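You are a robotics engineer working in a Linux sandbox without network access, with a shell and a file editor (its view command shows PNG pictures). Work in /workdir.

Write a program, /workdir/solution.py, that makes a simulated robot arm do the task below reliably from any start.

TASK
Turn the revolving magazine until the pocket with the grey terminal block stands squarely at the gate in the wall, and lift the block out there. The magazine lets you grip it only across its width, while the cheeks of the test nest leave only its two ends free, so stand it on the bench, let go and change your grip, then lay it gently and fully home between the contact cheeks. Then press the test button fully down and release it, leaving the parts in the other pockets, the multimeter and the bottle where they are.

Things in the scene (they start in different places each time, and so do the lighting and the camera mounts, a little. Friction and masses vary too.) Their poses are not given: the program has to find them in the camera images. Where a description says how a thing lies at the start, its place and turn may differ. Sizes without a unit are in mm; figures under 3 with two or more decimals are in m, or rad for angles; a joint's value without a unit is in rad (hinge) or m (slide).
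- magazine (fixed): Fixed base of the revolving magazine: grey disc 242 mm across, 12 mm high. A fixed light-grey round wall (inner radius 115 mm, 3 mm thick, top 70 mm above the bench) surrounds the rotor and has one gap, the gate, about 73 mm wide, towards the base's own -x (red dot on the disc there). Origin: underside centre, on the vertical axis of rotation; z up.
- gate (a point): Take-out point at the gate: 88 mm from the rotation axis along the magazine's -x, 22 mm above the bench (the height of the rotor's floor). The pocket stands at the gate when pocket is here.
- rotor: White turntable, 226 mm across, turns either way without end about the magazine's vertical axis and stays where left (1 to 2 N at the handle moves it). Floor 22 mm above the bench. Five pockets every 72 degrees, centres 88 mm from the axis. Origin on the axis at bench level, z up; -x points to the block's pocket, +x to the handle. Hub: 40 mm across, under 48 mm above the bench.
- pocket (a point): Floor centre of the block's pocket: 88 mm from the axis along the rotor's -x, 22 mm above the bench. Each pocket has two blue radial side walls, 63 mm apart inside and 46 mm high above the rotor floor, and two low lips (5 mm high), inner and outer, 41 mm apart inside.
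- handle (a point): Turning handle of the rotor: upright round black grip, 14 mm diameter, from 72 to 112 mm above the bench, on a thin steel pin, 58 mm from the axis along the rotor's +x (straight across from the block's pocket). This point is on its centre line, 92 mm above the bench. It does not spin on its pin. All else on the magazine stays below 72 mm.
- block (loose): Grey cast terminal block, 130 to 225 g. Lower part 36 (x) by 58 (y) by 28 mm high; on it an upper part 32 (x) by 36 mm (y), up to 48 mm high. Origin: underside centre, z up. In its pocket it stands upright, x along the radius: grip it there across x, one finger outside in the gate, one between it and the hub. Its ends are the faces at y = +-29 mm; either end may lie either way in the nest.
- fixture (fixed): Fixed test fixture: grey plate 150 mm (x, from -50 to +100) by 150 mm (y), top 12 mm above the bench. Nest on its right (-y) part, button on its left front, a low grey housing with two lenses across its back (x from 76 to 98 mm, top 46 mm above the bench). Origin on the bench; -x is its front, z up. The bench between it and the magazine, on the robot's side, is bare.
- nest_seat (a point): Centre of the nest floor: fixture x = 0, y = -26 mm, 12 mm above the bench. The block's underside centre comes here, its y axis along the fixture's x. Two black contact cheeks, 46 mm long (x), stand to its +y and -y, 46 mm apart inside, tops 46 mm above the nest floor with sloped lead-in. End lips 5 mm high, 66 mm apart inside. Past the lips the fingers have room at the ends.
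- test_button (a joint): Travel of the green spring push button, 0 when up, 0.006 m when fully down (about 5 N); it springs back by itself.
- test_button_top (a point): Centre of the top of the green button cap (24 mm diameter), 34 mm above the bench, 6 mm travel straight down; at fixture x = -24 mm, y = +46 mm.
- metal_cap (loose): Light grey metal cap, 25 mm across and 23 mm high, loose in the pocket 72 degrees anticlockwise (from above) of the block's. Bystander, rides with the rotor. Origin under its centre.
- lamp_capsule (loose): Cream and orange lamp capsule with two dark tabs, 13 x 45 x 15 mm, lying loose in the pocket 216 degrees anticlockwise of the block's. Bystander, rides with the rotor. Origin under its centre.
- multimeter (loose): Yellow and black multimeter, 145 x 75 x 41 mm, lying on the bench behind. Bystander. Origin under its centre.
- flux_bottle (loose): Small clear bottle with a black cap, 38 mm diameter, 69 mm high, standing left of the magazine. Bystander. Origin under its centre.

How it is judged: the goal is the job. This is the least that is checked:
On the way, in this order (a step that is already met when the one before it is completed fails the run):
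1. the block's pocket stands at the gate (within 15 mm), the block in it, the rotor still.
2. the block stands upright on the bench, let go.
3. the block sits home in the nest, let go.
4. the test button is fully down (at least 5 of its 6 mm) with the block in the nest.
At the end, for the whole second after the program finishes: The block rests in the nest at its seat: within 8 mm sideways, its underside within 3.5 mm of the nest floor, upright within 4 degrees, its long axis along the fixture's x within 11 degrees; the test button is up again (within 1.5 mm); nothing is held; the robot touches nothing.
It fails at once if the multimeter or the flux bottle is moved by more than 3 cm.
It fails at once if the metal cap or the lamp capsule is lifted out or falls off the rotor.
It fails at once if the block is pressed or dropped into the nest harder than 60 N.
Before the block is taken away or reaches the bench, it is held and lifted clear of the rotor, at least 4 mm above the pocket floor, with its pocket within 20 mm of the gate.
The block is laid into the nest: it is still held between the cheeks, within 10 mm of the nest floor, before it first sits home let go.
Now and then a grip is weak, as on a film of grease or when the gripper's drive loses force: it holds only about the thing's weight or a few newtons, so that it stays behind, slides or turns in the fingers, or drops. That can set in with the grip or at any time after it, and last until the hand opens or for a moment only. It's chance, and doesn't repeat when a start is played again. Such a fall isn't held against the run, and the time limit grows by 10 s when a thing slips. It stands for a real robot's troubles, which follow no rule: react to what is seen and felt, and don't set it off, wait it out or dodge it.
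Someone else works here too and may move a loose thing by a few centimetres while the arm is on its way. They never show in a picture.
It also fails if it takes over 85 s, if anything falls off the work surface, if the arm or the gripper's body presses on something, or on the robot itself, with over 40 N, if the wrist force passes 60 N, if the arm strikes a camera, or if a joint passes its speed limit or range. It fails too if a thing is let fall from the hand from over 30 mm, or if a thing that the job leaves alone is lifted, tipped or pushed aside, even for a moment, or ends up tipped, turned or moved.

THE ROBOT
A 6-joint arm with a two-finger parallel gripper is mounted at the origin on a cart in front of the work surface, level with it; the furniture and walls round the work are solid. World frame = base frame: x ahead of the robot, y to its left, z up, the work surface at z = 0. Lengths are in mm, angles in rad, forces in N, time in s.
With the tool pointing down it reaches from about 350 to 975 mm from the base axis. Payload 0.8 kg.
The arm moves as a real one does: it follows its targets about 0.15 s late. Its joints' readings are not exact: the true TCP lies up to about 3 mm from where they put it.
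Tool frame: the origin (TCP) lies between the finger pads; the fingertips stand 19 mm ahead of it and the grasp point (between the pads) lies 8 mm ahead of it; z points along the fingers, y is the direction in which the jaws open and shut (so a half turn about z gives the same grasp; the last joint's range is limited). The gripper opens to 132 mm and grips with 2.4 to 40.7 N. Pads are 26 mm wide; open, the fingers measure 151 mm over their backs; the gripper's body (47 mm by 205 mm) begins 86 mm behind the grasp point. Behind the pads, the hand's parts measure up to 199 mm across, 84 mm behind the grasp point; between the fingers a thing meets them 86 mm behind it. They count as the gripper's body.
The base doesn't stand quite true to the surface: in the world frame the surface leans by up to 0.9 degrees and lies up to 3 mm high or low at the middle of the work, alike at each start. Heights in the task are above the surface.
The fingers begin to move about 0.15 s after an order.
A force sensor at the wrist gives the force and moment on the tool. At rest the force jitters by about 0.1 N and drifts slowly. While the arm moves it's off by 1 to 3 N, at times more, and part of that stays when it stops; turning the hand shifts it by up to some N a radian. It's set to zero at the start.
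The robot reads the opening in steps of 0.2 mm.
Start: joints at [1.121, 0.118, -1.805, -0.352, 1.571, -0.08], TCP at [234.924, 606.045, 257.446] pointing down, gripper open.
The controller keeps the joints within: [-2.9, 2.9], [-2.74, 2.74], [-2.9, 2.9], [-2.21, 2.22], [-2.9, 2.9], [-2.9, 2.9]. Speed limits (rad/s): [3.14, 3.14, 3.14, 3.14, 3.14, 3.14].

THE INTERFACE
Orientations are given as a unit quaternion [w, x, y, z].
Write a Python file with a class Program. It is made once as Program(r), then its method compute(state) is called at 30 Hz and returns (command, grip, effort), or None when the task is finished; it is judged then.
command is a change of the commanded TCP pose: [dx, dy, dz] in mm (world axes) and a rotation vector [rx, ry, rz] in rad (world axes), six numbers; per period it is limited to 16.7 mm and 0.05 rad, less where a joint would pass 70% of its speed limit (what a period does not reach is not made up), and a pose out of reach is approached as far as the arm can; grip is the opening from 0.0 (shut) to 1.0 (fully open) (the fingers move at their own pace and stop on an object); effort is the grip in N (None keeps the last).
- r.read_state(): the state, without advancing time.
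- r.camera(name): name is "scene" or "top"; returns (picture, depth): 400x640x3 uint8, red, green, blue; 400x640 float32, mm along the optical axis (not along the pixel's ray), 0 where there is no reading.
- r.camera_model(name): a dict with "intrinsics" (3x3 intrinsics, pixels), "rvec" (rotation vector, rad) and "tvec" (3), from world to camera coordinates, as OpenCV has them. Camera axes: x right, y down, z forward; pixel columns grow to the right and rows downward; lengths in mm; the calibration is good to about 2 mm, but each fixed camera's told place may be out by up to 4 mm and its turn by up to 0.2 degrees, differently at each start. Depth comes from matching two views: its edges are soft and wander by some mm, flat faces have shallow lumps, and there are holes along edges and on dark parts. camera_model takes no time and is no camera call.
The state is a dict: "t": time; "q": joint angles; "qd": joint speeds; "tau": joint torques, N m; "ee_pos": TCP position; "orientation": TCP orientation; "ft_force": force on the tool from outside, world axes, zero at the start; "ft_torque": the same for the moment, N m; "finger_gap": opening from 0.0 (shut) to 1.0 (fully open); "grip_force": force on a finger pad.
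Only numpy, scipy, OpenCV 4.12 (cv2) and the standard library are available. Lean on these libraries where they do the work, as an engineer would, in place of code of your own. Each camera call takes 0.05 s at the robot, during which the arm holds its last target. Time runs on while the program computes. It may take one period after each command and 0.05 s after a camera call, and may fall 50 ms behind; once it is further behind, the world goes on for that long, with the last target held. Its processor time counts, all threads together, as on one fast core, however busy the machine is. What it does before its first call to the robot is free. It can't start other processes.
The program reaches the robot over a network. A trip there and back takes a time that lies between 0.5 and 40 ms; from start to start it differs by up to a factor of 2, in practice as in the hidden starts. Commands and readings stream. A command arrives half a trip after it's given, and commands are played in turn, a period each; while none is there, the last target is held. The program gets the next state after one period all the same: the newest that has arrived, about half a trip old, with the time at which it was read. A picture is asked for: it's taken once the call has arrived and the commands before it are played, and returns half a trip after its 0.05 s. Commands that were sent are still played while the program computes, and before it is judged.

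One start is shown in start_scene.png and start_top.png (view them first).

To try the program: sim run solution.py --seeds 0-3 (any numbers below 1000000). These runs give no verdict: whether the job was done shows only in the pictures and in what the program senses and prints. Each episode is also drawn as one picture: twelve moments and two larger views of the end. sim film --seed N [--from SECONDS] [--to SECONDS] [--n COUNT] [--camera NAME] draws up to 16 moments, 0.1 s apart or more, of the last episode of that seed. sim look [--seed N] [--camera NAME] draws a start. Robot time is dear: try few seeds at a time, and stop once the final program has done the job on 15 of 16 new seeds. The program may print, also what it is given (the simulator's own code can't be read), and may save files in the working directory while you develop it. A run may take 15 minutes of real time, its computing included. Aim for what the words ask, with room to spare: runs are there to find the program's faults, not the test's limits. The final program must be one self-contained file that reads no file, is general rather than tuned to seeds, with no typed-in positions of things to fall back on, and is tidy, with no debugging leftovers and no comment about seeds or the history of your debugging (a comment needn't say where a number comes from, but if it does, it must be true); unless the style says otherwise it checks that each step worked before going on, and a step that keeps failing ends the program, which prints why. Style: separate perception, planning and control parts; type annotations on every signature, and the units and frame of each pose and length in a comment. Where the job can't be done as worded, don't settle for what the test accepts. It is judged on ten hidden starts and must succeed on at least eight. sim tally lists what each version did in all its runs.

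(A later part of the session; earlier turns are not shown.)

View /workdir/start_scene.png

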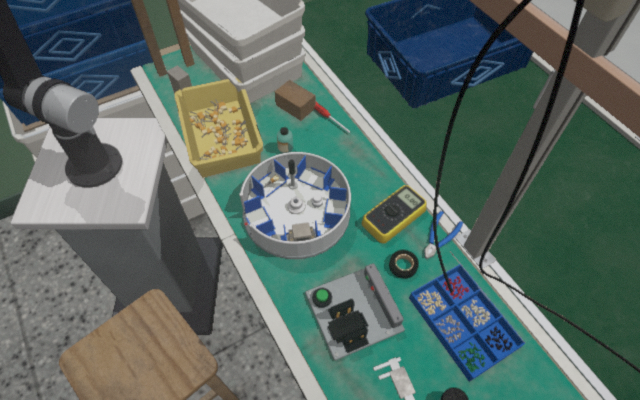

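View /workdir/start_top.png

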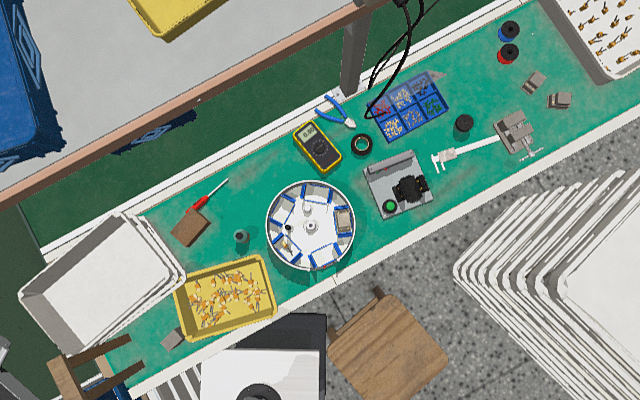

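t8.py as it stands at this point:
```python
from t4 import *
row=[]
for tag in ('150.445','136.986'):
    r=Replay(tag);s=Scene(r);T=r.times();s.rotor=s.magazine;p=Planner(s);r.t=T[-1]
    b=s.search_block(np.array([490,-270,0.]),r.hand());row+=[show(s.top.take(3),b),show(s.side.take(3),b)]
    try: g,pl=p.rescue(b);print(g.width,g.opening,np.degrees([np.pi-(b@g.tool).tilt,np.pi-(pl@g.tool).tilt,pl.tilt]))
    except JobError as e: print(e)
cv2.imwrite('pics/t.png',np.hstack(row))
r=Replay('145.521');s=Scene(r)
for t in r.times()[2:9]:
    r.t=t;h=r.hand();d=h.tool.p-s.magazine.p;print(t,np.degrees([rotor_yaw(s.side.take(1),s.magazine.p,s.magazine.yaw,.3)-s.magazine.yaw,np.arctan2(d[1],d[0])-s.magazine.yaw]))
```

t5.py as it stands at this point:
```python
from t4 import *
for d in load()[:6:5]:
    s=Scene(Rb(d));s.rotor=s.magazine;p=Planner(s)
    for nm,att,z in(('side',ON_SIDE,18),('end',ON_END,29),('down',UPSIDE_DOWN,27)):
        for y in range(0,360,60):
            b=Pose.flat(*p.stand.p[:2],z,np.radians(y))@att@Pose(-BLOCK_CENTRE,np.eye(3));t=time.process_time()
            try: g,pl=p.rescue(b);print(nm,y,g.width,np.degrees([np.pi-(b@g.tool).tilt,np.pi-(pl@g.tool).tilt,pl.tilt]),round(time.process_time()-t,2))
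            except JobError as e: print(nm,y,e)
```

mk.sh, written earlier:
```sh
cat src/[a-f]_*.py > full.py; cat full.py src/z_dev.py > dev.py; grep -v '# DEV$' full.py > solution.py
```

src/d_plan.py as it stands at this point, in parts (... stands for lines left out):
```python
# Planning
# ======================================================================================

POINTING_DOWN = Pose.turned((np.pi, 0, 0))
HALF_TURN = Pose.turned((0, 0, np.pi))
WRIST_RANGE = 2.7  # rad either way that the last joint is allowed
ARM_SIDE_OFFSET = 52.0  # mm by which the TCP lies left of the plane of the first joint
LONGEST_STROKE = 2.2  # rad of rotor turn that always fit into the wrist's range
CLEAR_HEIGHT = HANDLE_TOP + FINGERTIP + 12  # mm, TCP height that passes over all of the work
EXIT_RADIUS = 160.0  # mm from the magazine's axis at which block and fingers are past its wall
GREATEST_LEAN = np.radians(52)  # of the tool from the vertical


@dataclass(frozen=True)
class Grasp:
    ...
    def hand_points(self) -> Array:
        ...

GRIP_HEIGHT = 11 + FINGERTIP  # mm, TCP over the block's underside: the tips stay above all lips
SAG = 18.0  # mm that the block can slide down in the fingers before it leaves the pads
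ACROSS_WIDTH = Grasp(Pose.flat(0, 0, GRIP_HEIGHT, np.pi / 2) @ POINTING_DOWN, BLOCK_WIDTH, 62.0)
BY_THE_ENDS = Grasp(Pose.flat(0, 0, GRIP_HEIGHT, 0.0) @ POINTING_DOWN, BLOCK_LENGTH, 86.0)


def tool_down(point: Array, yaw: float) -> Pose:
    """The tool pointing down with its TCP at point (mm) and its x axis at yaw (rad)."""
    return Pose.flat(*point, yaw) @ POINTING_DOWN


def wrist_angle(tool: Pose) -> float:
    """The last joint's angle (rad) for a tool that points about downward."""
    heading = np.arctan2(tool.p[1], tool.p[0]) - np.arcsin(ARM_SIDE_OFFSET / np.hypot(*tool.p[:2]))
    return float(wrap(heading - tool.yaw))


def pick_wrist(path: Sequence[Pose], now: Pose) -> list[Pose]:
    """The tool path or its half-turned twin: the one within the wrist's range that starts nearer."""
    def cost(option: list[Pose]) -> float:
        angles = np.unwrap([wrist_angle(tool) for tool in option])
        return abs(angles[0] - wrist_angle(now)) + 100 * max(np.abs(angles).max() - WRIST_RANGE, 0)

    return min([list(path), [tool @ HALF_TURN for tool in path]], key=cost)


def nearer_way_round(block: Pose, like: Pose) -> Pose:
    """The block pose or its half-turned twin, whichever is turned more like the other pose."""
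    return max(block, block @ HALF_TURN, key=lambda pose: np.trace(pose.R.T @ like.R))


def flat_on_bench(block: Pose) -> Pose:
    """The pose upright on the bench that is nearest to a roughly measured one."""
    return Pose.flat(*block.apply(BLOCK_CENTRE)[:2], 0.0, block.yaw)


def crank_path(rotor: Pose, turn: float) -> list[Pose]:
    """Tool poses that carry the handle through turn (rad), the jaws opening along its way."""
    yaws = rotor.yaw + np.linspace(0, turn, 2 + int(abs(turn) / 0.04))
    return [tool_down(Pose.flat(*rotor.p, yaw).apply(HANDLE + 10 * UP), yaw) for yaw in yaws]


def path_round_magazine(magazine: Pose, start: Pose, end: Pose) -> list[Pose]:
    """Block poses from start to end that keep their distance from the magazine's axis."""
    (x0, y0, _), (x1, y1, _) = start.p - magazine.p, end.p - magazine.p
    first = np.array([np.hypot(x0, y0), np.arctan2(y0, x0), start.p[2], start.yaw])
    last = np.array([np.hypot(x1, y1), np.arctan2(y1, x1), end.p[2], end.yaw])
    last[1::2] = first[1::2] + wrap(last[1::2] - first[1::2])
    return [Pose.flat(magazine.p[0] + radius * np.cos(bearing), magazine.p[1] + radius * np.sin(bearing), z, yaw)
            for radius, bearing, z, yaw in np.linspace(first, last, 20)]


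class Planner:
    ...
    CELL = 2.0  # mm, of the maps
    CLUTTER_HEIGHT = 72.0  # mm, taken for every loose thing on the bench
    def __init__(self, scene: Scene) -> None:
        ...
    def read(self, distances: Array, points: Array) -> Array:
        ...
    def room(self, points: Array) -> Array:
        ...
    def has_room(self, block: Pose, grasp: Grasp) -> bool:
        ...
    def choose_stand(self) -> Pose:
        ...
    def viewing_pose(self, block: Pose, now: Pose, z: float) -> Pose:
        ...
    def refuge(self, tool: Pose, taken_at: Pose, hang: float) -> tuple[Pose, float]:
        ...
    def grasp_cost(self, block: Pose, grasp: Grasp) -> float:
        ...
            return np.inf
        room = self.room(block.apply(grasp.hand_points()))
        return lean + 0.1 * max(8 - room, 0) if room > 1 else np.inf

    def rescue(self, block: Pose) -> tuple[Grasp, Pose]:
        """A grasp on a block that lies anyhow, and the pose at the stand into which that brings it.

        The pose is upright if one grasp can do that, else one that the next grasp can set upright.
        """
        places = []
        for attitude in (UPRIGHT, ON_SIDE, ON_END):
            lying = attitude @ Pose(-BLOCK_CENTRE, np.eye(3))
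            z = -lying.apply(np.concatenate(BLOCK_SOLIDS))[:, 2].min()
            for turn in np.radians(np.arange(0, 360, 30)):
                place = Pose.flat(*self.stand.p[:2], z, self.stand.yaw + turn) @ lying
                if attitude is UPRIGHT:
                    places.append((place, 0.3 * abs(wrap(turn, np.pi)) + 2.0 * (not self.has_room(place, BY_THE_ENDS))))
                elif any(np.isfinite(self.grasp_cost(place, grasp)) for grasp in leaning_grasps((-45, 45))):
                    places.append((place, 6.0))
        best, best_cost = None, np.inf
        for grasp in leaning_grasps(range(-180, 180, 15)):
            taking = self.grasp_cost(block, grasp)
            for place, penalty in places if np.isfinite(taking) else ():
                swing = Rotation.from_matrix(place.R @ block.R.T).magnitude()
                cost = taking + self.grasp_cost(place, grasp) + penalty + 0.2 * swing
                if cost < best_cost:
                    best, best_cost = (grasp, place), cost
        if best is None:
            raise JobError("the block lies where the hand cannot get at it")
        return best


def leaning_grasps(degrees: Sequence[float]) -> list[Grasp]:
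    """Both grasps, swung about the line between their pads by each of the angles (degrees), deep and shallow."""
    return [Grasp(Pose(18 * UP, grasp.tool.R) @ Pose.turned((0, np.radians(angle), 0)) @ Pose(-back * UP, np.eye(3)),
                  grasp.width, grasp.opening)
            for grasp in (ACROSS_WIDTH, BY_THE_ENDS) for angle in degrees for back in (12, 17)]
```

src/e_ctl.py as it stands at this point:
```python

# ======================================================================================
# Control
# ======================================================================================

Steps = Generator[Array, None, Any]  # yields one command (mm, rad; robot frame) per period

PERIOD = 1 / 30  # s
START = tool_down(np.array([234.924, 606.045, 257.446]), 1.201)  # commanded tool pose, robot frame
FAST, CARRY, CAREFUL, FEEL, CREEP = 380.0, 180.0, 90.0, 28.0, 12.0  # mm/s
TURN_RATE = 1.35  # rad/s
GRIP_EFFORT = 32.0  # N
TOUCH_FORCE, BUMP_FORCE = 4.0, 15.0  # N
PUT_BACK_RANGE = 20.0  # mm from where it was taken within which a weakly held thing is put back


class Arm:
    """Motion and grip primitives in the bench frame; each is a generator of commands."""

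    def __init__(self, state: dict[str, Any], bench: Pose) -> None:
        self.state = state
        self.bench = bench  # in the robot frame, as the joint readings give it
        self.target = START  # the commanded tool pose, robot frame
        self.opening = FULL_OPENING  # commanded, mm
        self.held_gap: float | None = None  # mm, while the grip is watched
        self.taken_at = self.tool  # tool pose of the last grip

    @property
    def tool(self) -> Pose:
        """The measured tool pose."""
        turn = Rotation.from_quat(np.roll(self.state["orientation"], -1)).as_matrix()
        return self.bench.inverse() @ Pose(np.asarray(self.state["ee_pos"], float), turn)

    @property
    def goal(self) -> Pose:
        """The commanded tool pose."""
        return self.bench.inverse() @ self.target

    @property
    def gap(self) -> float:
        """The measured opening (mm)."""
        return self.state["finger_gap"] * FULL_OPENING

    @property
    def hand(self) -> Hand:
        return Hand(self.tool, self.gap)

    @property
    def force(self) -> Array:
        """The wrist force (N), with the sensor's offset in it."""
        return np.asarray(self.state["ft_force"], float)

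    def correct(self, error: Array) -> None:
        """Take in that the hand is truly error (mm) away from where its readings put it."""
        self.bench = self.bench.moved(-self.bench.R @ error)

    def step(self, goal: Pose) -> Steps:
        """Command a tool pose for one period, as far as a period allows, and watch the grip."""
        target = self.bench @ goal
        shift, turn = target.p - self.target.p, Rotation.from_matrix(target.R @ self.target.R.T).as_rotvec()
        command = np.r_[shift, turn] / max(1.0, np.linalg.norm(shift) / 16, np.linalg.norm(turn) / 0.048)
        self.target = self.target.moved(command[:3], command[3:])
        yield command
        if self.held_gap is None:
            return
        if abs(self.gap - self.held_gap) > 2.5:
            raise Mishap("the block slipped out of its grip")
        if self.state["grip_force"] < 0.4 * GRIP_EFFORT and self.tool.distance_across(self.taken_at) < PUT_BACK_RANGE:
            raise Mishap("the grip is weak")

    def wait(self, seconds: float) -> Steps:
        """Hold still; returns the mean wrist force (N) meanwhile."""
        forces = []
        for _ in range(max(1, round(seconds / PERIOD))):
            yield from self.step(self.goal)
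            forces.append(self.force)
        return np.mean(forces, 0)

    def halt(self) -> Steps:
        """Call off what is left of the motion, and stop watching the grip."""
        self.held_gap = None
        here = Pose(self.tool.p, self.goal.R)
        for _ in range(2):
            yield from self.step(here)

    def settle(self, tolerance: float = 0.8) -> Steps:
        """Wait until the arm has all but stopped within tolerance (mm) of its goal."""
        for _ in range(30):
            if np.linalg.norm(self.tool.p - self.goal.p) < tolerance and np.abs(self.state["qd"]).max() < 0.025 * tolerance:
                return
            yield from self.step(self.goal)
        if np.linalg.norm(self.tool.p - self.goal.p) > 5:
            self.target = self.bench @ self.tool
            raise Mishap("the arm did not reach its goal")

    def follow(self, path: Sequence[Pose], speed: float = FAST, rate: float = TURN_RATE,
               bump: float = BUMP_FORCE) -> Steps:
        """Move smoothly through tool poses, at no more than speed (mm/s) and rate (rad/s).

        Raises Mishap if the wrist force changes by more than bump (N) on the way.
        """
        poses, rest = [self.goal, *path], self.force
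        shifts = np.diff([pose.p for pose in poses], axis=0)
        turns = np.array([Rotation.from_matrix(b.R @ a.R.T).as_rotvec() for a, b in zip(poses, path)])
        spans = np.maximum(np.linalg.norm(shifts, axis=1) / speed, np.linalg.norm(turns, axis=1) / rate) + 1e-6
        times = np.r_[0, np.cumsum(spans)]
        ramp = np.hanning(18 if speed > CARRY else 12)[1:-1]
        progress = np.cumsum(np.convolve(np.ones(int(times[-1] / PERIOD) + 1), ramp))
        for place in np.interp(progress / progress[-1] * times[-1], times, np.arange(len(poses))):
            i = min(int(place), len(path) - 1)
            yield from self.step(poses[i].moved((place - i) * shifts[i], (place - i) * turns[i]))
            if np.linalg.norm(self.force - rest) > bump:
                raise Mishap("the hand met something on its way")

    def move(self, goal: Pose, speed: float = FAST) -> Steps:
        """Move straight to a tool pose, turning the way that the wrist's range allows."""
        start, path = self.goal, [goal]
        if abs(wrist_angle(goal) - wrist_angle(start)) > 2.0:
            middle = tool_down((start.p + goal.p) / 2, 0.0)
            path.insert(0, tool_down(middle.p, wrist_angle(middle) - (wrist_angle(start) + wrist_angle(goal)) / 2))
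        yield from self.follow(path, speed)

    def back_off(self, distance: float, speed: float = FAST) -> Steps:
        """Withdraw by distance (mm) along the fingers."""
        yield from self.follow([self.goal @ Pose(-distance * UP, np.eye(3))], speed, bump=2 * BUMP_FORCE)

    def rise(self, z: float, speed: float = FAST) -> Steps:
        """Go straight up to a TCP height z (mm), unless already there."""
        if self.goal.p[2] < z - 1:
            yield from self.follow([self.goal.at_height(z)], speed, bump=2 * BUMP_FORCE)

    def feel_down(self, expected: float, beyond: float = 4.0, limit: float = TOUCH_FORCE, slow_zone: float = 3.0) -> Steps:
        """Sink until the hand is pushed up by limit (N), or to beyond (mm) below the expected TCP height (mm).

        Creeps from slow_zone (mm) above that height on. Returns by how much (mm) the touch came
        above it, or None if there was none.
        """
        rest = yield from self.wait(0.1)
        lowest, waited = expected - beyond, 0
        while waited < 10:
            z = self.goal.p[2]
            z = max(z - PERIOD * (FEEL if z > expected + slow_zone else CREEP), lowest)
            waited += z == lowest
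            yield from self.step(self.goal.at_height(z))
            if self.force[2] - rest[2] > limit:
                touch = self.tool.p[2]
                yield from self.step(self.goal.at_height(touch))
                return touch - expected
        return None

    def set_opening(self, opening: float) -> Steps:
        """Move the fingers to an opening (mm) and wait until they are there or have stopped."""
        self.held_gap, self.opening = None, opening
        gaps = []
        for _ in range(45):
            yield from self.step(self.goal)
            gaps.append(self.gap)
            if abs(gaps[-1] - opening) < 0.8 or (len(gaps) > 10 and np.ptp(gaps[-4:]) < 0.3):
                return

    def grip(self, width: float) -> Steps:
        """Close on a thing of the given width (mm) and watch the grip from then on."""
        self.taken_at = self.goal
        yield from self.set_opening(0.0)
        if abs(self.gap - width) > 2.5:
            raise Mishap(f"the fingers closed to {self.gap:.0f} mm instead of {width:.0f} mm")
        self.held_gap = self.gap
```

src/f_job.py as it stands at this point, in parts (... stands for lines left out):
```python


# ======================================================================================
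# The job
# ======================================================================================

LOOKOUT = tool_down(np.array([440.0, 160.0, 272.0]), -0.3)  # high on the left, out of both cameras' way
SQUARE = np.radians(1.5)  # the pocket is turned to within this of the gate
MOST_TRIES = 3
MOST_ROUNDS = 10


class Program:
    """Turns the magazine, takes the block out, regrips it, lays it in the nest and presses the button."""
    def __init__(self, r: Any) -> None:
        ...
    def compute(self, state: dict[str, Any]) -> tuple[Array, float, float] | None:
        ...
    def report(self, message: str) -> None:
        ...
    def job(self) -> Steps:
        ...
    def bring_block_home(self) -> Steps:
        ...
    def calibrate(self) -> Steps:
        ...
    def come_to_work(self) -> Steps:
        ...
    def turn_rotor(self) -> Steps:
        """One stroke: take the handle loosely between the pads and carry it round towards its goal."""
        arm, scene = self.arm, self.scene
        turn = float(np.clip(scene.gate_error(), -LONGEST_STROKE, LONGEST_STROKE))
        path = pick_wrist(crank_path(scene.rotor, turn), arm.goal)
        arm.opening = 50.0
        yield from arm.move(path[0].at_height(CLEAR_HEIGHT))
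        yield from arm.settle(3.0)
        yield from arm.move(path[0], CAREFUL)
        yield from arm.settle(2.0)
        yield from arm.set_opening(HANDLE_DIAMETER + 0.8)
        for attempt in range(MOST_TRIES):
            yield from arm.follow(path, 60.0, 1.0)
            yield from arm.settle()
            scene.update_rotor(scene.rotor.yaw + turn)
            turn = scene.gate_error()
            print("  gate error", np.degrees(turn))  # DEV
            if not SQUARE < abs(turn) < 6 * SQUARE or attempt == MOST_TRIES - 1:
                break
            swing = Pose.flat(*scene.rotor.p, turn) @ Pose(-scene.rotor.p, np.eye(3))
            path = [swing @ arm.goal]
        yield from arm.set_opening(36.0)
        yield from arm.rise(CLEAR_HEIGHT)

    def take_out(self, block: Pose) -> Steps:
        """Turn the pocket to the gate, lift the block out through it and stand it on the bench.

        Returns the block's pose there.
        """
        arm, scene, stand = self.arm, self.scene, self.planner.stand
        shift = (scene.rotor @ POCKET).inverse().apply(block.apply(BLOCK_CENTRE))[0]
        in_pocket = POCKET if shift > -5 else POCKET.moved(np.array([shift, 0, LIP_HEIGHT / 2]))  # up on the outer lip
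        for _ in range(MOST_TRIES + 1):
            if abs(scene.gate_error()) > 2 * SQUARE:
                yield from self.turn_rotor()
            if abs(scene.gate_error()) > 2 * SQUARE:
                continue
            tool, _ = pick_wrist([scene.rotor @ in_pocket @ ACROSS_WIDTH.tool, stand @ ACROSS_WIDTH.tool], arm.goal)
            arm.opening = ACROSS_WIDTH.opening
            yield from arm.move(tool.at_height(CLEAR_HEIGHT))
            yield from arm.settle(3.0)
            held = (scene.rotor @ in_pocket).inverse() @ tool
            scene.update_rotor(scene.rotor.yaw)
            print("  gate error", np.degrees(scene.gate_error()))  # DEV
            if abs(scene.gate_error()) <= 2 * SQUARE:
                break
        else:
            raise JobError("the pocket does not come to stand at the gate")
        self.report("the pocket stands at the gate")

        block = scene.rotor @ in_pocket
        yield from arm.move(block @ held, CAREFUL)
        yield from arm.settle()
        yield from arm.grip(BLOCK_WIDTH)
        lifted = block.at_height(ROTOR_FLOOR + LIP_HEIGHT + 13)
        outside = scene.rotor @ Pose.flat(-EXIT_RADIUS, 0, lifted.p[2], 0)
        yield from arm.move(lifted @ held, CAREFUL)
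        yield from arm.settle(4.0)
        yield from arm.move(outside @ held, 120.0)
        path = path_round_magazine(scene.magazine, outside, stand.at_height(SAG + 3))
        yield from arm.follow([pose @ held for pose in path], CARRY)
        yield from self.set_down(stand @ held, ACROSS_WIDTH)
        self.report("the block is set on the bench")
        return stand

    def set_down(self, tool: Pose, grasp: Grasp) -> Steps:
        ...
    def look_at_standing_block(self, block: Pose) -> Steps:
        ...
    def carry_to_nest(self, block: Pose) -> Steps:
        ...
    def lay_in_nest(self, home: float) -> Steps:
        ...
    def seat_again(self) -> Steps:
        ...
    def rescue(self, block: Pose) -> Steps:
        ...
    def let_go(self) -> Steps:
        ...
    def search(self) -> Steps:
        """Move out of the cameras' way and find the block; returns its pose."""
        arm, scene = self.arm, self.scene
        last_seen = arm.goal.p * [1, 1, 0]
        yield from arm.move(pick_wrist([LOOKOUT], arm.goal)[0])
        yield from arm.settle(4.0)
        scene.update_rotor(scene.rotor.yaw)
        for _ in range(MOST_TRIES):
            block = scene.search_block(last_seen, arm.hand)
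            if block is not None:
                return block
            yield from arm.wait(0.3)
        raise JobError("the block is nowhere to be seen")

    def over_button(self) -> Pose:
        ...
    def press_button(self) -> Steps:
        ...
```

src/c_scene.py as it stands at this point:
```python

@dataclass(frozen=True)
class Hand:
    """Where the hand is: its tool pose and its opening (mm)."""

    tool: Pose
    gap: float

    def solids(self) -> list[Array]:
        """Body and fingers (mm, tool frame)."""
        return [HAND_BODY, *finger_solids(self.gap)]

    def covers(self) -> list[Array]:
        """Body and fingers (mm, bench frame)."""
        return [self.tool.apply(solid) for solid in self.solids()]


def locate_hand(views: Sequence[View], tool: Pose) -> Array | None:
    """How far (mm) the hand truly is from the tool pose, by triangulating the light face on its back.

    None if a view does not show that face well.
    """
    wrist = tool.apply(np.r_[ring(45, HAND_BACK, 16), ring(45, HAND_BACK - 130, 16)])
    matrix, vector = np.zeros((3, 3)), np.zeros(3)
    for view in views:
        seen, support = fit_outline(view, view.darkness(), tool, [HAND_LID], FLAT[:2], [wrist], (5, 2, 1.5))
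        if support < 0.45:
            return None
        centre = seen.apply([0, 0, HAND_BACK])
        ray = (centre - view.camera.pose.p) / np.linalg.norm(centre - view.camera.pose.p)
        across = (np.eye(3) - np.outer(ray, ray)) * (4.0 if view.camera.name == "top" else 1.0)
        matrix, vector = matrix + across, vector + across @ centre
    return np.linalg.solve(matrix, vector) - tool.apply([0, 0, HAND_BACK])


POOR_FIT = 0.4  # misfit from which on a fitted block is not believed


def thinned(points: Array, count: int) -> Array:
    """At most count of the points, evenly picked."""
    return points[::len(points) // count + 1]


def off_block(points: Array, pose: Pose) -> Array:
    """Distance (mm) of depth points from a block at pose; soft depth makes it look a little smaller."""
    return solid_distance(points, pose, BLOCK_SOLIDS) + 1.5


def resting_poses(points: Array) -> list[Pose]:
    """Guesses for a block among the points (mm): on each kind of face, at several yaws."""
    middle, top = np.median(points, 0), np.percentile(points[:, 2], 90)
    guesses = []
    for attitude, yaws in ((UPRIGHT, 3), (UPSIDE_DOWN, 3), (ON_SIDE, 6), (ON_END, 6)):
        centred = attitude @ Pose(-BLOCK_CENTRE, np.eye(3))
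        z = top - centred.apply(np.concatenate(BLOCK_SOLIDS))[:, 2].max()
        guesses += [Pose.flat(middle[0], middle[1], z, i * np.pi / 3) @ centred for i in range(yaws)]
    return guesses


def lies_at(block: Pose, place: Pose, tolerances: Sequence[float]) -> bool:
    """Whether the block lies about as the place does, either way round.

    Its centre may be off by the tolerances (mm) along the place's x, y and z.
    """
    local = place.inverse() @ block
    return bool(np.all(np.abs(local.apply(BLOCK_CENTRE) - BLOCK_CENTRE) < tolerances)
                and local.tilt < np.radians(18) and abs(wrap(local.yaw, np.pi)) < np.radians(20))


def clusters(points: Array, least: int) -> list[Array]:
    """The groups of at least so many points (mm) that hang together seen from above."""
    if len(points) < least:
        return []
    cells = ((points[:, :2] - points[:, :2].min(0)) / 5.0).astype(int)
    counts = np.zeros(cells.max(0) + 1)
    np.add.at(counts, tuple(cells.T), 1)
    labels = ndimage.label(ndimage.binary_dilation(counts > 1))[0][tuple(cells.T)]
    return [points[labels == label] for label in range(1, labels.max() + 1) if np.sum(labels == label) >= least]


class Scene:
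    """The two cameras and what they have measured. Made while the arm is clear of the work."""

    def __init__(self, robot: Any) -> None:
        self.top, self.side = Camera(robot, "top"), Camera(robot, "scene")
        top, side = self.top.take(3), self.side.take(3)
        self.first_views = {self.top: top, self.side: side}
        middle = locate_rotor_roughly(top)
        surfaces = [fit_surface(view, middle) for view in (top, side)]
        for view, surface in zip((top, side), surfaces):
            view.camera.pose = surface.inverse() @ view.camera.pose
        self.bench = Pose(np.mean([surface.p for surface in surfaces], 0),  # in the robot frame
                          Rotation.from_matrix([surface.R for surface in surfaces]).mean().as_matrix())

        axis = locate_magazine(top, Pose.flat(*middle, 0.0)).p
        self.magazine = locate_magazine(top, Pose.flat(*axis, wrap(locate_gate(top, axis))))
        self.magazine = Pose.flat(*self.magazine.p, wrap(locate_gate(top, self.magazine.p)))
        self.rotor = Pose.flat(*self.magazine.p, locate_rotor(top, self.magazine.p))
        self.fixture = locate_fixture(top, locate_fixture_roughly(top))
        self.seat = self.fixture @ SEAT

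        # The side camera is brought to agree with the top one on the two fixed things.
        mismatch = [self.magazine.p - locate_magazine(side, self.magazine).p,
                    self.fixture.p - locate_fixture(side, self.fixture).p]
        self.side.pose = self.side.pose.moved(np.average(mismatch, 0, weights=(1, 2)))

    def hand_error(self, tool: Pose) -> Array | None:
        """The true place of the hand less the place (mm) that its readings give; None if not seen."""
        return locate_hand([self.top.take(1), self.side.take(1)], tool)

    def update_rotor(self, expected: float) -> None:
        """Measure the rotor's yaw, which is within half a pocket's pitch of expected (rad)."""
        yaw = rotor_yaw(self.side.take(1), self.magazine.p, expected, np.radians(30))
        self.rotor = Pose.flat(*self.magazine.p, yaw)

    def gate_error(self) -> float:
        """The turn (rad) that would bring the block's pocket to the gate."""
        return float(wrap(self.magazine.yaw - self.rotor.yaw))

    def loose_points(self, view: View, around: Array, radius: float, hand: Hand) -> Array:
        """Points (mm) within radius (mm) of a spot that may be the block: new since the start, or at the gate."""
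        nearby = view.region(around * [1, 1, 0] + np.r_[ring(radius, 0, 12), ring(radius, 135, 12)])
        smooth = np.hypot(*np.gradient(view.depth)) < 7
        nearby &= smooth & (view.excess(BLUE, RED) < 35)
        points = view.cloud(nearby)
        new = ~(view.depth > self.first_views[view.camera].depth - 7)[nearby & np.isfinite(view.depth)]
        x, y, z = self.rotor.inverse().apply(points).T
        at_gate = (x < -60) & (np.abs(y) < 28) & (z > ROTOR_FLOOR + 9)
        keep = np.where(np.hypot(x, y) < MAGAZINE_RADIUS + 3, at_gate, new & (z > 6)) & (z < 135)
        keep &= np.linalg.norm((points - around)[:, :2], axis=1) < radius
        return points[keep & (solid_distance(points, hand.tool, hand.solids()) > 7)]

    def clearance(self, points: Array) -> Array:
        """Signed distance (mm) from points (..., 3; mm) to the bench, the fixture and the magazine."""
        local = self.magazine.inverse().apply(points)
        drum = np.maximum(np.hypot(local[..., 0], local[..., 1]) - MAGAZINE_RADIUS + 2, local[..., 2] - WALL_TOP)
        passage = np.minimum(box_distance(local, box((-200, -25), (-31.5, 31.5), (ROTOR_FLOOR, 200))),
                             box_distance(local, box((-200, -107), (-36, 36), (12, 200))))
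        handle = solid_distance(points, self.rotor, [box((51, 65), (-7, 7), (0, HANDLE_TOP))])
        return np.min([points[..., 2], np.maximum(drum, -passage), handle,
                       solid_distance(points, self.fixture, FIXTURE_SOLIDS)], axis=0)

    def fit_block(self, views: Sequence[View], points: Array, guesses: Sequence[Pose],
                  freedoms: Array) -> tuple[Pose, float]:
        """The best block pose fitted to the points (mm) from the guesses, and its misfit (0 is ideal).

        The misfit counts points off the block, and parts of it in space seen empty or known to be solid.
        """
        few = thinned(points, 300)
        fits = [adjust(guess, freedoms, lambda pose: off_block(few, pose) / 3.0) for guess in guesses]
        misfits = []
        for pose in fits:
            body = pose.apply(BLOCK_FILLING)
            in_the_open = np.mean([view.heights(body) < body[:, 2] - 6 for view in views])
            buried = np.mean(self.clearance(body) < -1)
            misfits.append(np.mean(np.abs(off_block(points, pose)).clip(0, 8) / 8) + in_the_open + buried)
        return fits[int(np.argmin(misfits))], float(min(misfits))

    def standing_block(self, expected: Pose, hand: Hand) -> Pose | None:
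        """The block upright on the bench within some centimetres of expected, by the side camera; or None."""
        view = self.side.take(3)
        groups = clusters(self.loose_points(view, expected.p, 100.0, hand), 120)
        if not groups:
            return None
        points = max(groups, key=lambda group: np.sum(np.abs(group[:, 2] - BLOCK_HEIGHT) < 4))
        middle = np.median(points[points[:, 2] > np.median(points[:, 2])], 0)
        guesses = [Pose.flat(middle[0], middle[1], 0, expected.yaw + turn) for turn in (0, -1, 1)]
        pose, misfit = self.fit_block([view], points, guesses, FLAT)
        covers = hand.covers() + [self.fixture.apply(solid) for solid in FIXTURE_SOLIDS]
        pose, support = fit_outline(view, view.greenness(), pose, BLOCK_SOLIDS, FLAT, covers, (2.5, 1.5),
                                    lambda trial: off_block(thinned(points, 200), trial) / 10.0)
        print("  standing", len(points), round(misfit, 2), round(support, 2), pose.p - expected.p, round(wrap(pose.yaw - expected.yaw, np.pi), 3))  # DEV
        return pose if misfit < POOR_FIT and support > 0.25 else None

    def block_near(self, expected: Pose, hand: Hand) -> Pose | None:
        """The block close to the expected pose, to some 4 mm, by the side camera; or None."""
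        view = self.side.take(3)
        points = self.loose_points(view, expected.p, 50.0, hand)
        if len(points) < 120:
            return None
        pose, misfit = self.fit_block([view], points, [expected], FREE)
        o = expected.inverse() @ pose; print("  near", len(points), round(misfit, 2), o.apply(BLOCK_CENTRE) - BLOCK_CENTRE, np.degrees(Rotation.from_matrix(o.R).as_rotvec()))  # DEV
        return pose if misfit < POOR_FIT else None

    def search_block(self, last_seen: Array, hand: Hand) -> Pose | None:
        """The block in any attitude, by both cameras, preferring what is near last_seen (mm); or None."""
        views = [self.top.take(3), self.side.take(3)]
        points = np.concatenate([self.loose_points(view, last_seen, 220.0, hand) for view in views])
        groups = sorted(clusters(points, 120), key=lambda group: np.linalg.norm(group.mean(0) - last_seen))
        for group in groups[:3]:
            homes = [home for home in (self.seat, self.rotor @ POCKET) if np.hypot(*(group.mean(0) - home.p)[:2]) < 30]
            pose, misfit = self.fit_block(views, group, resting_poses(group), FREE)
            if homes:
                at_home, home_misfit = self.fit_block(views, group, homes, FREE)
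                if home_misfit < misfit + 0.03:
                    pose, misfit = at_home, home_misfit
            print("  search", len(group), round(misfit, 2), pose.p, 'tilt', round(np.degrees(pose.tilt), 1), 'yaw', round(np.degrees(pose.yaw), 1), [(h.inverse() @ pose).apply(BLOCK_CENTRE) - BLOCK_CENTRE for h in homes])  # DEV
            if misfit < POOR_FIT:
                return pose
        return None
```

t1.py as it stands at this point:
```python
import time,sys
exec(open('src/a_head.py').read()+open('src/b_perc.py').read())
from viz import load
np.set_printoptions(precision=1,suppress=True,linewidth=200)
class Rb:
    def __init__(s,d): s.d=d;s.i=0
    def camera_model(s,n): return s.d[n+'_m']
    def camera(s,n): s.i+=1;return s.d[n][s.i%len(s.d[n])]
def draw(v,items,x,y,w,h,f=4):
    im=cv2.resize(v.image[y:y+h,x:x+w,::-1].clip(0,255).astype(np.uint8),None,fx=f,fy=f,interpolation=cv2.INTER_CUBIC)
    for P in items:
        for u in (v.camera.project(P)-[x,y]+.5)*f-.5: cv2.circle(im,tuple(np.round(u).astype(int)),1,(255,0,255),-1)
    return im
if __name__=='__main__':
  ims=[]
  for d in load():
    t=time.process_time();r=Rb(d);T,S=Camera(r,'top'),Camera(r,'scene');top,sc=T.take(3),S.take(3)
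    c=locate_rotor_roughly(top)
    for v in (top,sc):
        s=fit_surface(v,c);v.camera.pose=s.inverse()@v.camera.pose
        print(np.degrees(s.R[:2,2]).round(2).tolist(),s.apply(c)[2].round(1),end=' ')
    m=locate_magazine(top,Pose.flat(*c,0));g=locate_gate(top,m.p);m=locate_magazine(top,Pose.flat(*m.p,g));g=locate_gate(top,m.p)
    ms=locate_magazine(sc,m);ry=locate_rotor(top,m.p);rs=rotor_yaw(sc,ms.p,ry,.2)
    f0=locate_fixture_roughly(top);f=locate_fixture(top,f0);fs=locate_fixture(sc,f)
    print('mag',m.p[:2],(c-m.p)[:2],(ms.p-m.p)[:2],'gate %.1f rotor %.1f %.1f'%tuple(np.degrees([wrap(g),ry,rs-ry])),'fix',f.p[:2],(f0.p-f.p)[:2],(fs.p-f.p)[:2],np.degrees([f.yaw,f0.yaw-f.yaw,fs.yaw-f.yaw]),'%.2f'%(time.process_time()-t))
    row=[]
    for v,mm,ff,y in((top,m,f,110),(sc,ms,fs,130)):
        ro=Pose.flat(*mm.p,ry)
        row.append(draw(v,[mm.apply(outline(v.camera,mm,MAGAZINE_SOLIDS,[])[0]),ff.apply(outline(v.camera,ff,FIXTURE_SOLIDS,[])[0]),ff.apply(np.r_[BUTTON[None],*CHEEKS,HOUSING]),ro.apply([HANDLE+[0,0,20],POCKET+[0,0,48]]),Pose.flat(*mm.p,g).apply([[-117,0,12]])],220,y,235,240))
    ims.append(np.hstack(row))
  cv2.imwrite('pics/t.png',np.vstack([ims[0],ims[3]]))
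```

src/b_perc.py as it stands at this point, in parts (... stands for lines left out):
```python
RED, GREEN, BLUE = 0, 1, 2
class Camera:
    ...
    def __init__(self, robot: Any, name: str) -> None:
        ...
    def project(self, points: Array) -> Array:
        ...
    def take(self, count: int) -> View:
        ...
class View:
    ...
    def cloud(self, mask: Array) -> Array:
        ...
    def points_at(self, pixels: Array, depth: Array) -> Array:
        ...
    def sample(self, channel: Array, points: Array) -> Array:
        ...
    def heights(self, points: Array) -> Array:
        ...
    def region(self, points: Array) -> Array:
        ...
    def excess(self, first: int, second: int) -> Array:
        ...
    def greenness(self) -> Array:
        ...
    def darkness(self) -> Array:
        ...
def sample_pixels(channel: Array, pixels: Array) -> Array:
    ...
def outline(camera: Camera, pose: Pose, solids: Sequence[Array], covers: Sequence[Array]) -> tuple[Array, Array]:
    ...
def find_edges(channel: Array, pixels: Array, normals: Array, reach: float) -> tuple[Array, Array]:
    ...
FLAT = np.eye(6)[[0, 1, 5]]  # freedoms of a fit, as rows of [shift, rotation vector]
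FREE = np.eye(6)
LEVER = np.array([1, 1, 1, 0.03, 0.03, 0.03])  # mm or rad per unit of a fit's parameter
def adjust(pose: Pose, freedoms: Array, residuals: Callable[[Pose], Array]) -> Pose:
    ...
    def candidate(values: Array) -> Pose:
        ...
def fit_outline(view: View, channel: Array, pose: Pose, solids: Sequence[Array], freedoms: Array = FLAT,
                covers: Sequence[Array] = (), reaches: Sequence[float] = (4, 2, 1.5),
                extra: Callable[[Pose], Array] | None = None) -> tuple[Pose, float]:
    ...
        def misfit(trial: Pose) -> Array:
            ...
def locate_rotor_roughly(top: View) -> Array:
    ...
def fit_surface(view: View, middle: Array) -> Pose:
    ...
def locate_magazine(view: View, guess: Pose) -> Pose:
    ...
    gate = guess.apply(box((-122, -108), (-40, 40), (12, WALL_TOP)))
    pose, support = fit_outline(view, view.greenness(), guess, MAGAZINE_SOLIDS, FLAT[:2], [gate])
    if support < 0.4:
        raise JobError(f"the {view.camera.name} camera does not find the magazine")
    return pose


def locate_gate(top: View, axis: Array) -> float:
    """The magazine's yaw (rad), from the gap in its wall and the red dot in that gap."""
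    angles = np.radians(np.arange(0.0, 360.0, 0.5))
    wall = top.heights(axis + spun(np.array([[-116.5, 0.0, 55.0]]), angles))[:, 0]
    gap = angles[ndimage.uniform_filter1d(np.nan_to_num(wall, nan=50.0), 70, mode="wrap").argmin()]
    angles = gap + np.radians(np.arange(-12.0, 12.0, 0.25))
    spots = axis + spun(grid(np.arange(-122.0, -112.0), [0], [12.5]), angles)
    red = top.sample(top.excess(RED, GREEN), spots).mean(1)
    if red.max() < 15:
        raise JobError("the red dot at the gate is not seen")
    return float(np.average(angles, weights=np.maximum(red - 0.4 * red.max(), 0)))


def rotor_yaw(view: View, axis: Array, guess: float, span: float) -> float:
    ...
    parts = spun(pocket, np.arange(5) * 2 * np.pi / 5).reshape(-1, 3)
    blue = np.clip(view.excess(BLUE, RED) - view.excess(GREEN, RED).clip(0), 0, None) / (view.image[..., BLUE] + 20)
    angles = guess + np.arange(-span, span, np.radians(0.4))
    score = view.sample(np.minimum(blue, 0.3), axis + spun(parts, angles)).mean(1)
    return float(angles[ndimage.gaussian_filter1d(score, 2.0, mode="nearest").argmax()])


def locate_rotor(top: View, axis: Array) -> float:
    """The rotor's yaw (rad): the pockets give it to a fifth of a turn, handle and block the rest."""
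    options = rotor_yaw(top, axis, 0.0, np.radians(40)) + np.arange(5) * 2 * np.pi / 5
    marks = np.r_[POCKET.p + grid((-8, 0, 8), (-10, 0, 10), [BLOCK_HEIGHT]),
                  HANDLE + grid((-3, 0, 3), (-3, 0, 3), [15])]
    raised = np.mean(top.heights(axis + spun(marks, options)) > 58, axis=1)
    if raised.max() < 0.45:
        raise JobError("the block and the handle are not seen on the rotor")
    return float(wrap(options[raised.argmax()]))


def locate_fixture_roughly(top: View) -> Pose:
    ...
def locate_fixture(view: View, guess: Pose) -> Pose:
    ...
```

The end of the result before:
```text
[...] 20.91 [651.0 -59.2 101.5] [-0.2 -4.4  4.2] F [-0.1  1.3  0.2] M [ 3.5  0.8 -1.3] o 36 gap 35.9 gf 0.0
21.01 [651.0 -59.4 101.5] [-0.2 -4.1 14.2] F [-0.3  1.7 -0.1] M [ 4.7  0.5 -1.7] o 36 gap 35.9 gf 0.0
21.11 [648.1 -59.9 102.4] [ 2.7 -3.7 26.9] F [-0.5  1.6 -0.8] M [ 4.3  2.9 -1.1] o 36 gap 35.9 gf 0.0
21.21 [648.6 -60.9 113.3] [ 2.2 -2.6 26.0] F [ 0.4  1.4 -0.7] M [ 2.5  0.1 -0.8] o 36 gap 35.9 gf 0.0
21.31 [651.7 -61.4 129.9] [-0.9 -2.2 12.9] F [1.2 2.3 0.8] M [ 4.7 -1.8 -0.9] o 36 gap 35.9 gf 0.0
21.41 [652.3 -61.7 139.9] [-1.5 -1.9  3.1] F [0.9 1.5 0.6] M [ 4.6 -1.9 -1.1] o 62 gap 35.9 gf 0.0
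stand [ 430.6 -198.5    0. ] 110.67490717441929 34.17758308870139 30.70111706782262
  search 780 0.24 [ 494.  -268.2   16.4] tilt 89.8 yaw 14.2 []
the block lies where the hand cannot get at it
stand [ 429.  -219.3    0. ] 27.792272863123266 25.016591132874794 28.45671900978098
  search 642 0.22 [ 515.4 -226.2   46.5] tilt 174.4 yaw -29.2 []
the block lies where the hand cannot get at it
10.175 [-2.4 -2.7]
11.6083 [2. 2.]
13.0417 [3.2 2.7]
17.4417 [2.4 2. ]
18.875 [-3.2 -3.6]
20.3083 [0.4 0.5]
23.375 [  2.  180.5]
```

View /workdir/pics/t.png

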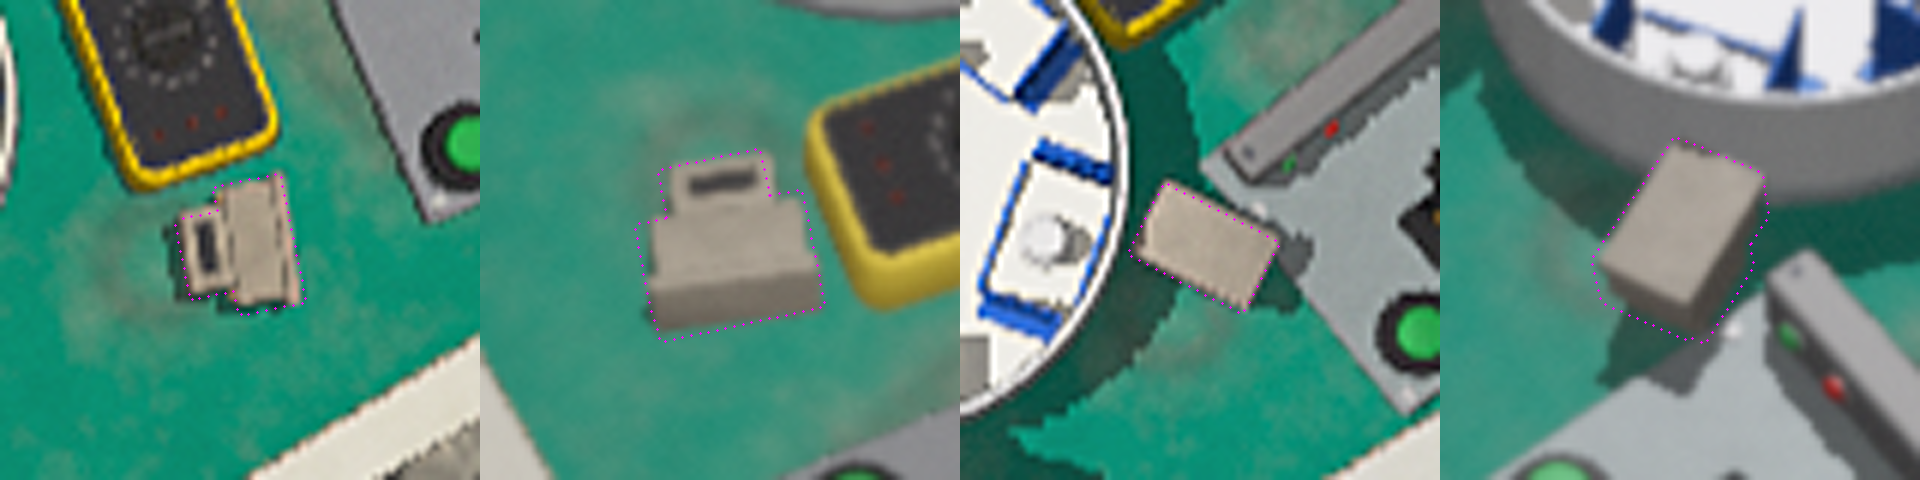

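```bash
cd /workdir; python3 - <<'E'
s=open('src/d_plan.py').read()
a=s.index("def crank_path");b=s.index("def path_round_magazine")
s=s[:a]+'''def plan_stroke(rotor: Pose, turn: float, now: Pose) -> tuple[Pose, float]:
    """The tool pose on the handle, jaws opening along its way, and how much of turn (rad) the wrist allows."""
    while True:
        on_handle = tool_down(rotor.apply(HANDLE + 12 * UP), rotor.yaw)
        path = pick_wrist([swung(on_handle, rotor.p, angle) for angle in np.linspace(0, turn, 8)], now)
        if wrist_excess(path) == 0 or abs(turn) < 1:
            return path[0], turn
        turn *= 0.6


'''+s[b:]
a=s.index("def pick_wrist");b=s.index("def nearer_way_round")
s=s[:a]+'''def wrist_excess(path: Sequence[Pose]) -> float:
    """By how much (rad) a path of tool poses takes the last joint out of its range."""
    return max(np.abs(np.unwrap([wrist_angle(tool) for tool in path])).max() - WRIST_RANGE, 0.0)


def pick_wrist(path: Sequence[Pose], now: Pose) -> list[Pose]:
    """The tool path or its half-turned twin: the one within the wrist's range that starts nearer."""
    return min([list(path), [tool @ HALF_TURN for tool in path]],
               key=lambda option: abs(wrist_angle(option[0]) - wrist_angle(now)) + 100 * wrist_excess(option))


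def swung(pose: Pose, axis: Array, angle: float) -> Pose:
    """The pose carried by angle (rad) round the vertical line through axis (mm)."""
    return Pose.flat(*axis, angle) @ pose.moved(-axis)


'''+s[b:]
s=s.replace("LONGEST_STROKE = 2.2  # rad of rotor turn that always fit into the wrist's range\n","")
a=s.index("def leaning_grasps");s=s[:a]
s=s.replace('''def tool_down(''','''def leaning_grasps(degrees: Sequence[float]) -> list[Grasp]:
    """Grasps across the block's width, length and height, swung about the jaws' line by each angle (degrees)."""
    jaws = [(Pose(18 * UP, ACROSS_WIDTH.tool.R), BLOCK_WIDTH), (Pose(18 * UP, BY_THE_ENDS.tool.R), BLOCK_LENGTH),
            (Pose(BLOCK_HEIGHT / 2 * UP, ON_END.R), BLOCK_HEIGHT)]
    return [Grasp(centre @ Pose.turned((0, np.radians(angle), 0)) @ Pose(-depth * UP, np.eye(3)), width, width + 22)
            for centre, width in jaws for angle in degrees for depth in (12, 17)]


def tool_down(''',1)
a=s.index("        places = []");b=s.index("        best, best_cost = None")
s=s[:a]+'''        places = []
        for attitude, penalty, next_leans in ((UPRIGHT, 0.0, ()), (ON_SIDE, 6.0, (-45, 45)), (ON_END, 6.0, (-45, 45)),
                                              (UPSIDE_DOWN, 12.0, (-135, 135))):
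            lying = attitude @ Pose(-BLOCK_CENTRE, np.eye(3))
            z = -lying.apply(np.concatenate(BLOCK_SOLIDS))[:, 2].min()
            next_grasps = leaning_grasps(next_leans)
            for turn in np.radians(np.arange(0, 360, 30)):
                place = Pose.flat(*self.stand.p[:2], z, self.stand.yaw + turn) @ lying
                if attitude is UPRIGHT:
                    places.append((place, 0.3 * abs(wrap(turn, np.pi)) + 2.0 * (not self.has_room(place, BY_THE_ENDS))))
                elif any(grasp.width != BLOCK_HEIGHT and np.isfinite(self.grasp_cost(place, grasp)) for grasp in next_grasps):
                    places.append((place, penalty))
'''+s[b:]
s=s.replace("else one that the next grasp can set upright.","else one from which the next grasp can turn it further.")
open('src/d_plan.py','w').write(s.rstrip('\n')+'\n\n')

s=open('src/e_ctl.py').read()
s=s.replace('''    def back_off(''','''    def crank(self, axis: Array, turn: float, opening: float) -> Steps:
        """Swing by turn (rad) round the vertical through axis (mm), opening the fingers (mm) on arrival.

        Friction in the joints would make the arm stop some mm off, so it creeps on steadily and
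        the fingers are timed to let go as the measured hand passes the goal.
        """
        start, rest, sense = self.goal, self.force, np.sign(turn)
        commanded, speed, periods_open = 0.0, 0.0, 0
        while periods_open < 5:
            speed = min(speed + 3.0 * PERIOD, CRANK_RATE, max(CRANK_CREEP, 2.5 * (abs(turn) - commanded - 0.05)))
            commanded += speed * PERIOD
            goal = swung(start, axis, sense * commanded)
            yield from self.step(goal)
            lag = sense * wrap(np.arctan2(*(goal.p - axis)[1::-1]) - np.arctan2(*(self.tool.p - axis)[1::-1]))
            if periods_open or commanded - lag > abs(turn) - CRANK_CREEP * FINGER_DELAY:
                self.opening, periods_open = opening, periods_open + 1
            if np.linalg.norm(self.force - rest) > BUMP_FORCE or lag > 0.8:
                self.opening = opening
                raise Mishap("the rotor does not turn freely")

    def back_off(''')
s=s.replace("GRIP_EFFORT =","CRANK_RATE, CRANK_CREEP = 1.0, 0.22  # rad/s\nFINGER_DELAY = 0.17  # s\nGRIP_EFFORT =",1)
open('src/e_ctl.py','w').write(s)

s=open('src/f_job.py').read()
a=s.index("        turn = float(np.clip");b=s.index("    def take_out")
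s=s[:a]+'''        on_handle, turn = plan_stroke(scene.rotor, scene.gate_error(), arm.goal)
        arm.opening = 50.0
        yield from arm.move(on_handle.at_height(CLEAR_HEIGHT))
        yield from arm.settle(3.0)
        yield from arm.move(on_handle, CAREFUL)
        yield from arm.settle(2.0)
        yield from arm.set_opening(HANDLE_DIAMETER + 0.8)
        yield from arm.crank(scene.rotor.p, turn, 50.0)
        yield from arm.set_opening(50.0)
        yield from arm.rise(CLEAR_HEIGHT)
        scene.update_rotor(scene.rotor.yaw + turn)
        print("  gate error", np.degrees([turn, scene.gate_error()]))  # DEV

'''+s[b:]
s=s.replace("SQUARE = np.radians(1.5)  # the pocket is turned to within this of the gate","SQUARE = np.radians(2.5)  # the pocket counts as squarely at the gate within this").replace("2 * SQUARE","SQUARE")
s=s.replace("        scene.update_rotor(scene.rotor.yaw)\n        for _ in range(MOST_TRIES):","        scene.find_rotor()\n        for _ in range(MOST_TRIES):")
open('src/f_job.py','w').write(s)
s=open('src/c_scene.py').read()
s=s.replace('''    def gate_error(''','''    def find_rotor(self) -> None:
        """Measure the rotor's yaw with the arm clear of it; once the block is out, by the pockets alone."""
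        yaw = locate_rotor(self.top.take(2), self.magazine.p)
        self.update_rotor(self.rotor.yaw if yaw is None else yaw)

    def gate_error(''')
s=s.replace('''        self.rotor = Pose.flat(*self.magazine.p, locate_rotor(top, self.magazine.p))
''','''        yaw = locate_rotor(top, self.magazine.p)
        if yaw is None:
            raise JobError("the block and the handle are not seen on the rotor")
        self.rotor = Pose.flat(*self.magazine.p, yaw)
''')
open('src/c_scene.py','w').write(s)
s=open('src/b_perc.py').read()
s=s.replace('''axis: Array) -> float:
    """The rotor's yaw (rad): the pockets give it to a fifth of a turn, handle and block the rest."""''','''axis: Array) -> float | None:
    """The rotor's yaw (rad): the pockets give it to a fifth of a turn, handle and block the rest.

    None if these two are not seen.
    """''')
s=s.replace('''    if raised.max() < 0.45:
        raise JobError("the block and the handle are not seen on the rotor")
    return float(wrap(options[raised.argmax()]))''','''    return float(wrap(options[raised.argmax()])) if raised.max() > 0.4 else None''')
open('src/b_perc.py','w').write(s)
E
sed -i 's/; once the block is out, by the pockets alone//' src/c_scene.py
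sh mk.sh; python3 t8.py | head -6; python3 t5.py | grep -c cannot; echo '{"136.986":[[58,22,0,"drop"]]}' > faults.json; rm data/[rp]1*; sim run dev.py --seeds 2,4,6,8
```

```text
stand [ 430.6 -198.5    0. ] 110.67490717441929 34.17758308870139 30.70111706782262
  search 780 0.24 [ 494.  -268.2   16.4] tilt 89.8 yaw 14.2 []
48.0 70.0 [ 2.4  0.  90. ]
stand [ 429.  -219.3    0. ] 27.792272863123266 25.016591132874794 28.45671900978098
  search 642 0.22 [ 515.4 -226.2   46.5] tilt 174.4 yaw -29.2 []
the block lies where the hand cannot get at it
0
seed 2: ran (52.68 s, 0.64 s of it while the program computed)
  peaks (forces smoothed over 0.04 s; joint_speed as a share of its limit): {'wrist_N': 17.23, 'joint_speed': 0.46}
  printed:
    TAG 136.986
    stand [ 428.96 -219.28    0.  ] 27.793841785383254 25.023164509454773 28.463761089935225
      hand [4.79 1.04 2.34]
      gate error [-50.21   2.4 ]
      gate error 2.399999999999927
     12.3 s  the pocket stands at the gate
      touch 0.8327821353155507
     20.0 s  the block is set on the bench
      hand [-0.08 -0.41 -0.37]
      standing 393 0.21 0.95 [ 3.05 -1.8   0.  ] -0.018
     20.5 s  the block stands on the bench
    INJECT drop 25.8583 [ 452.45 -233.76  105.68]
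     26.1 s  the block slipped out of its grip
      search 574 0.24 [ 462.28 -196.66   -0.34] tilt 2.4 yaw 35.9 []
      hand [0.08 0.18 0.1 ]
      standing 397 0.13 0.73 [ 1.26 -0.89  0.  ] -0.114
     36.4 s  the block stands on the bench
      near 328 0.14 [ 0.18  0.32 -0.65] [1.33 0.65 3.52]
      touch 1.079581071137433
      near 581 0.23 [-1.43 -2.06 -0.58] [-1.1  -4.85  4.17]
     47.7 s  the block is home
      button 1.1638807239427038
     51.3 s  the button was fully down
     51.3 s  done
seed 4: ran (23.66 s, 0.19 s of it while the program computed)
  peaks (forces smoothed over 0.04 s; joint_speed as a share of its limit): {'wrist_N': 4.66, 'joint_speed': 0.4}
  printed:
    TAG 145.521
    stand [ 422.02 -186.78    0.  ] 106.90455154773976 33.735335389270745 31.56771178855182
      hand [-2.17  1.56  2.94]
      gate error [-85.1   3.2]
      gate error [ 3.2 -5.6]
      gate error [-5.6  8. ]
      gate error [ 8.  -3.2]
     22.3 s  giving up: the pocket does not come to stand at the gate
seed 6: ran (41.66 s, 0.32 s of it while the program computed)
  peaks (forces smoothed over 0.04 s; joint_speed as a share of its limit): {'wrist_N': 16.04, 'joint_speed': 0.47}
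  printed:
    TAG 174.727
    stand [ 441.95 -290.37    0.  ] 27.326749845677682 7.4328827694060635 7.165502872388759
      hand [ 2.05 -1.45  4.47]
      gate error [-78.16 -51.71]
      gate error [-51.71  -0.  ]
      gate error -1.0177774980683254e-13
     16.7 s  the pocket stands at the gate
      touch 0.23597949297758802
     24.3 s  the block is set on the bench
      hand [ 0.34 -0.11 -0.42]
      standing 381 0.2 0.97 [ 3.31 -2.64  0.  ] -0.019
     24.8 s  the block stands on the bench
      near 335 0.17 [ 1.12  1.31 -0.72] [ 2.65  2.58 -0.57]
      touch 0.25691008510252544
      near 612 0.19 [-5.06 -2.19 -1.9 ] [-0.26  9.87 -4.2 ]
     36.5 s  the block is home
      button -0.008161091004851073
     40.3 s  the button was fully down
     40.3 s  done
seed 8: ran (45.09 s, 0.33 s of it while the program computed)
  peaks (forces smoothed over 0.04 s; joint_speed as a share of its limit): {'wrist_N': 12.61, 'joint_speed': 0.5}
  printed:
    TAG 147.544
    stand [ 445.28 -206.06    0.  ] 111.31599579707478 31.827594029949353 41.54473091336448
      hand [0.12 0.02 3.06]
      gate error [-142.68    2.  ]
      gate error 1.9999999999999265
     12.8 s  the pocket stands at the gate
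     14.9 s  the grip is weak
      search 449 0.29 [480.94 -67.08  19.81] tilt 3.6 yaw 19.9 [array([-0.79, -0.17, -2.23])]
      gate error 1.7159957970745958
     20.1 s  the pocket stands at the gate
      touch 0.36412645387224174
     28.0 s  the block is set on the bench
      hand [ 0.08 -0.11  0.  ]
      standing 444 0.26 0.74 [ 2.39 -3.51  0.  ] -0.019
     30.0 s  the block stands on the bench
      near 373 0.14 [ 1.07 -1.2  -0.28] [-1.15 -2.08  3.31]
      touch 0.5708393279824904
      near 550 0.27 [-3.22 -2.63 -0.63] [-1.49  1.48 -2.54]
     39.9 s  the block is home
      button -0.2478397096644045
     43.8 s  the button was fully down
     43.8 s  done
seed 2 drawn, picture: /workdir/pics/film_32_2.png
seed 4 drawn, picture: /workdir/pics/film_32_4.png
seed 6 drawn, picture: /workdir/pics/film_32_6.png
seed 8 drawn, picture: /workdir/pics/film_32_8.png
4 run
```

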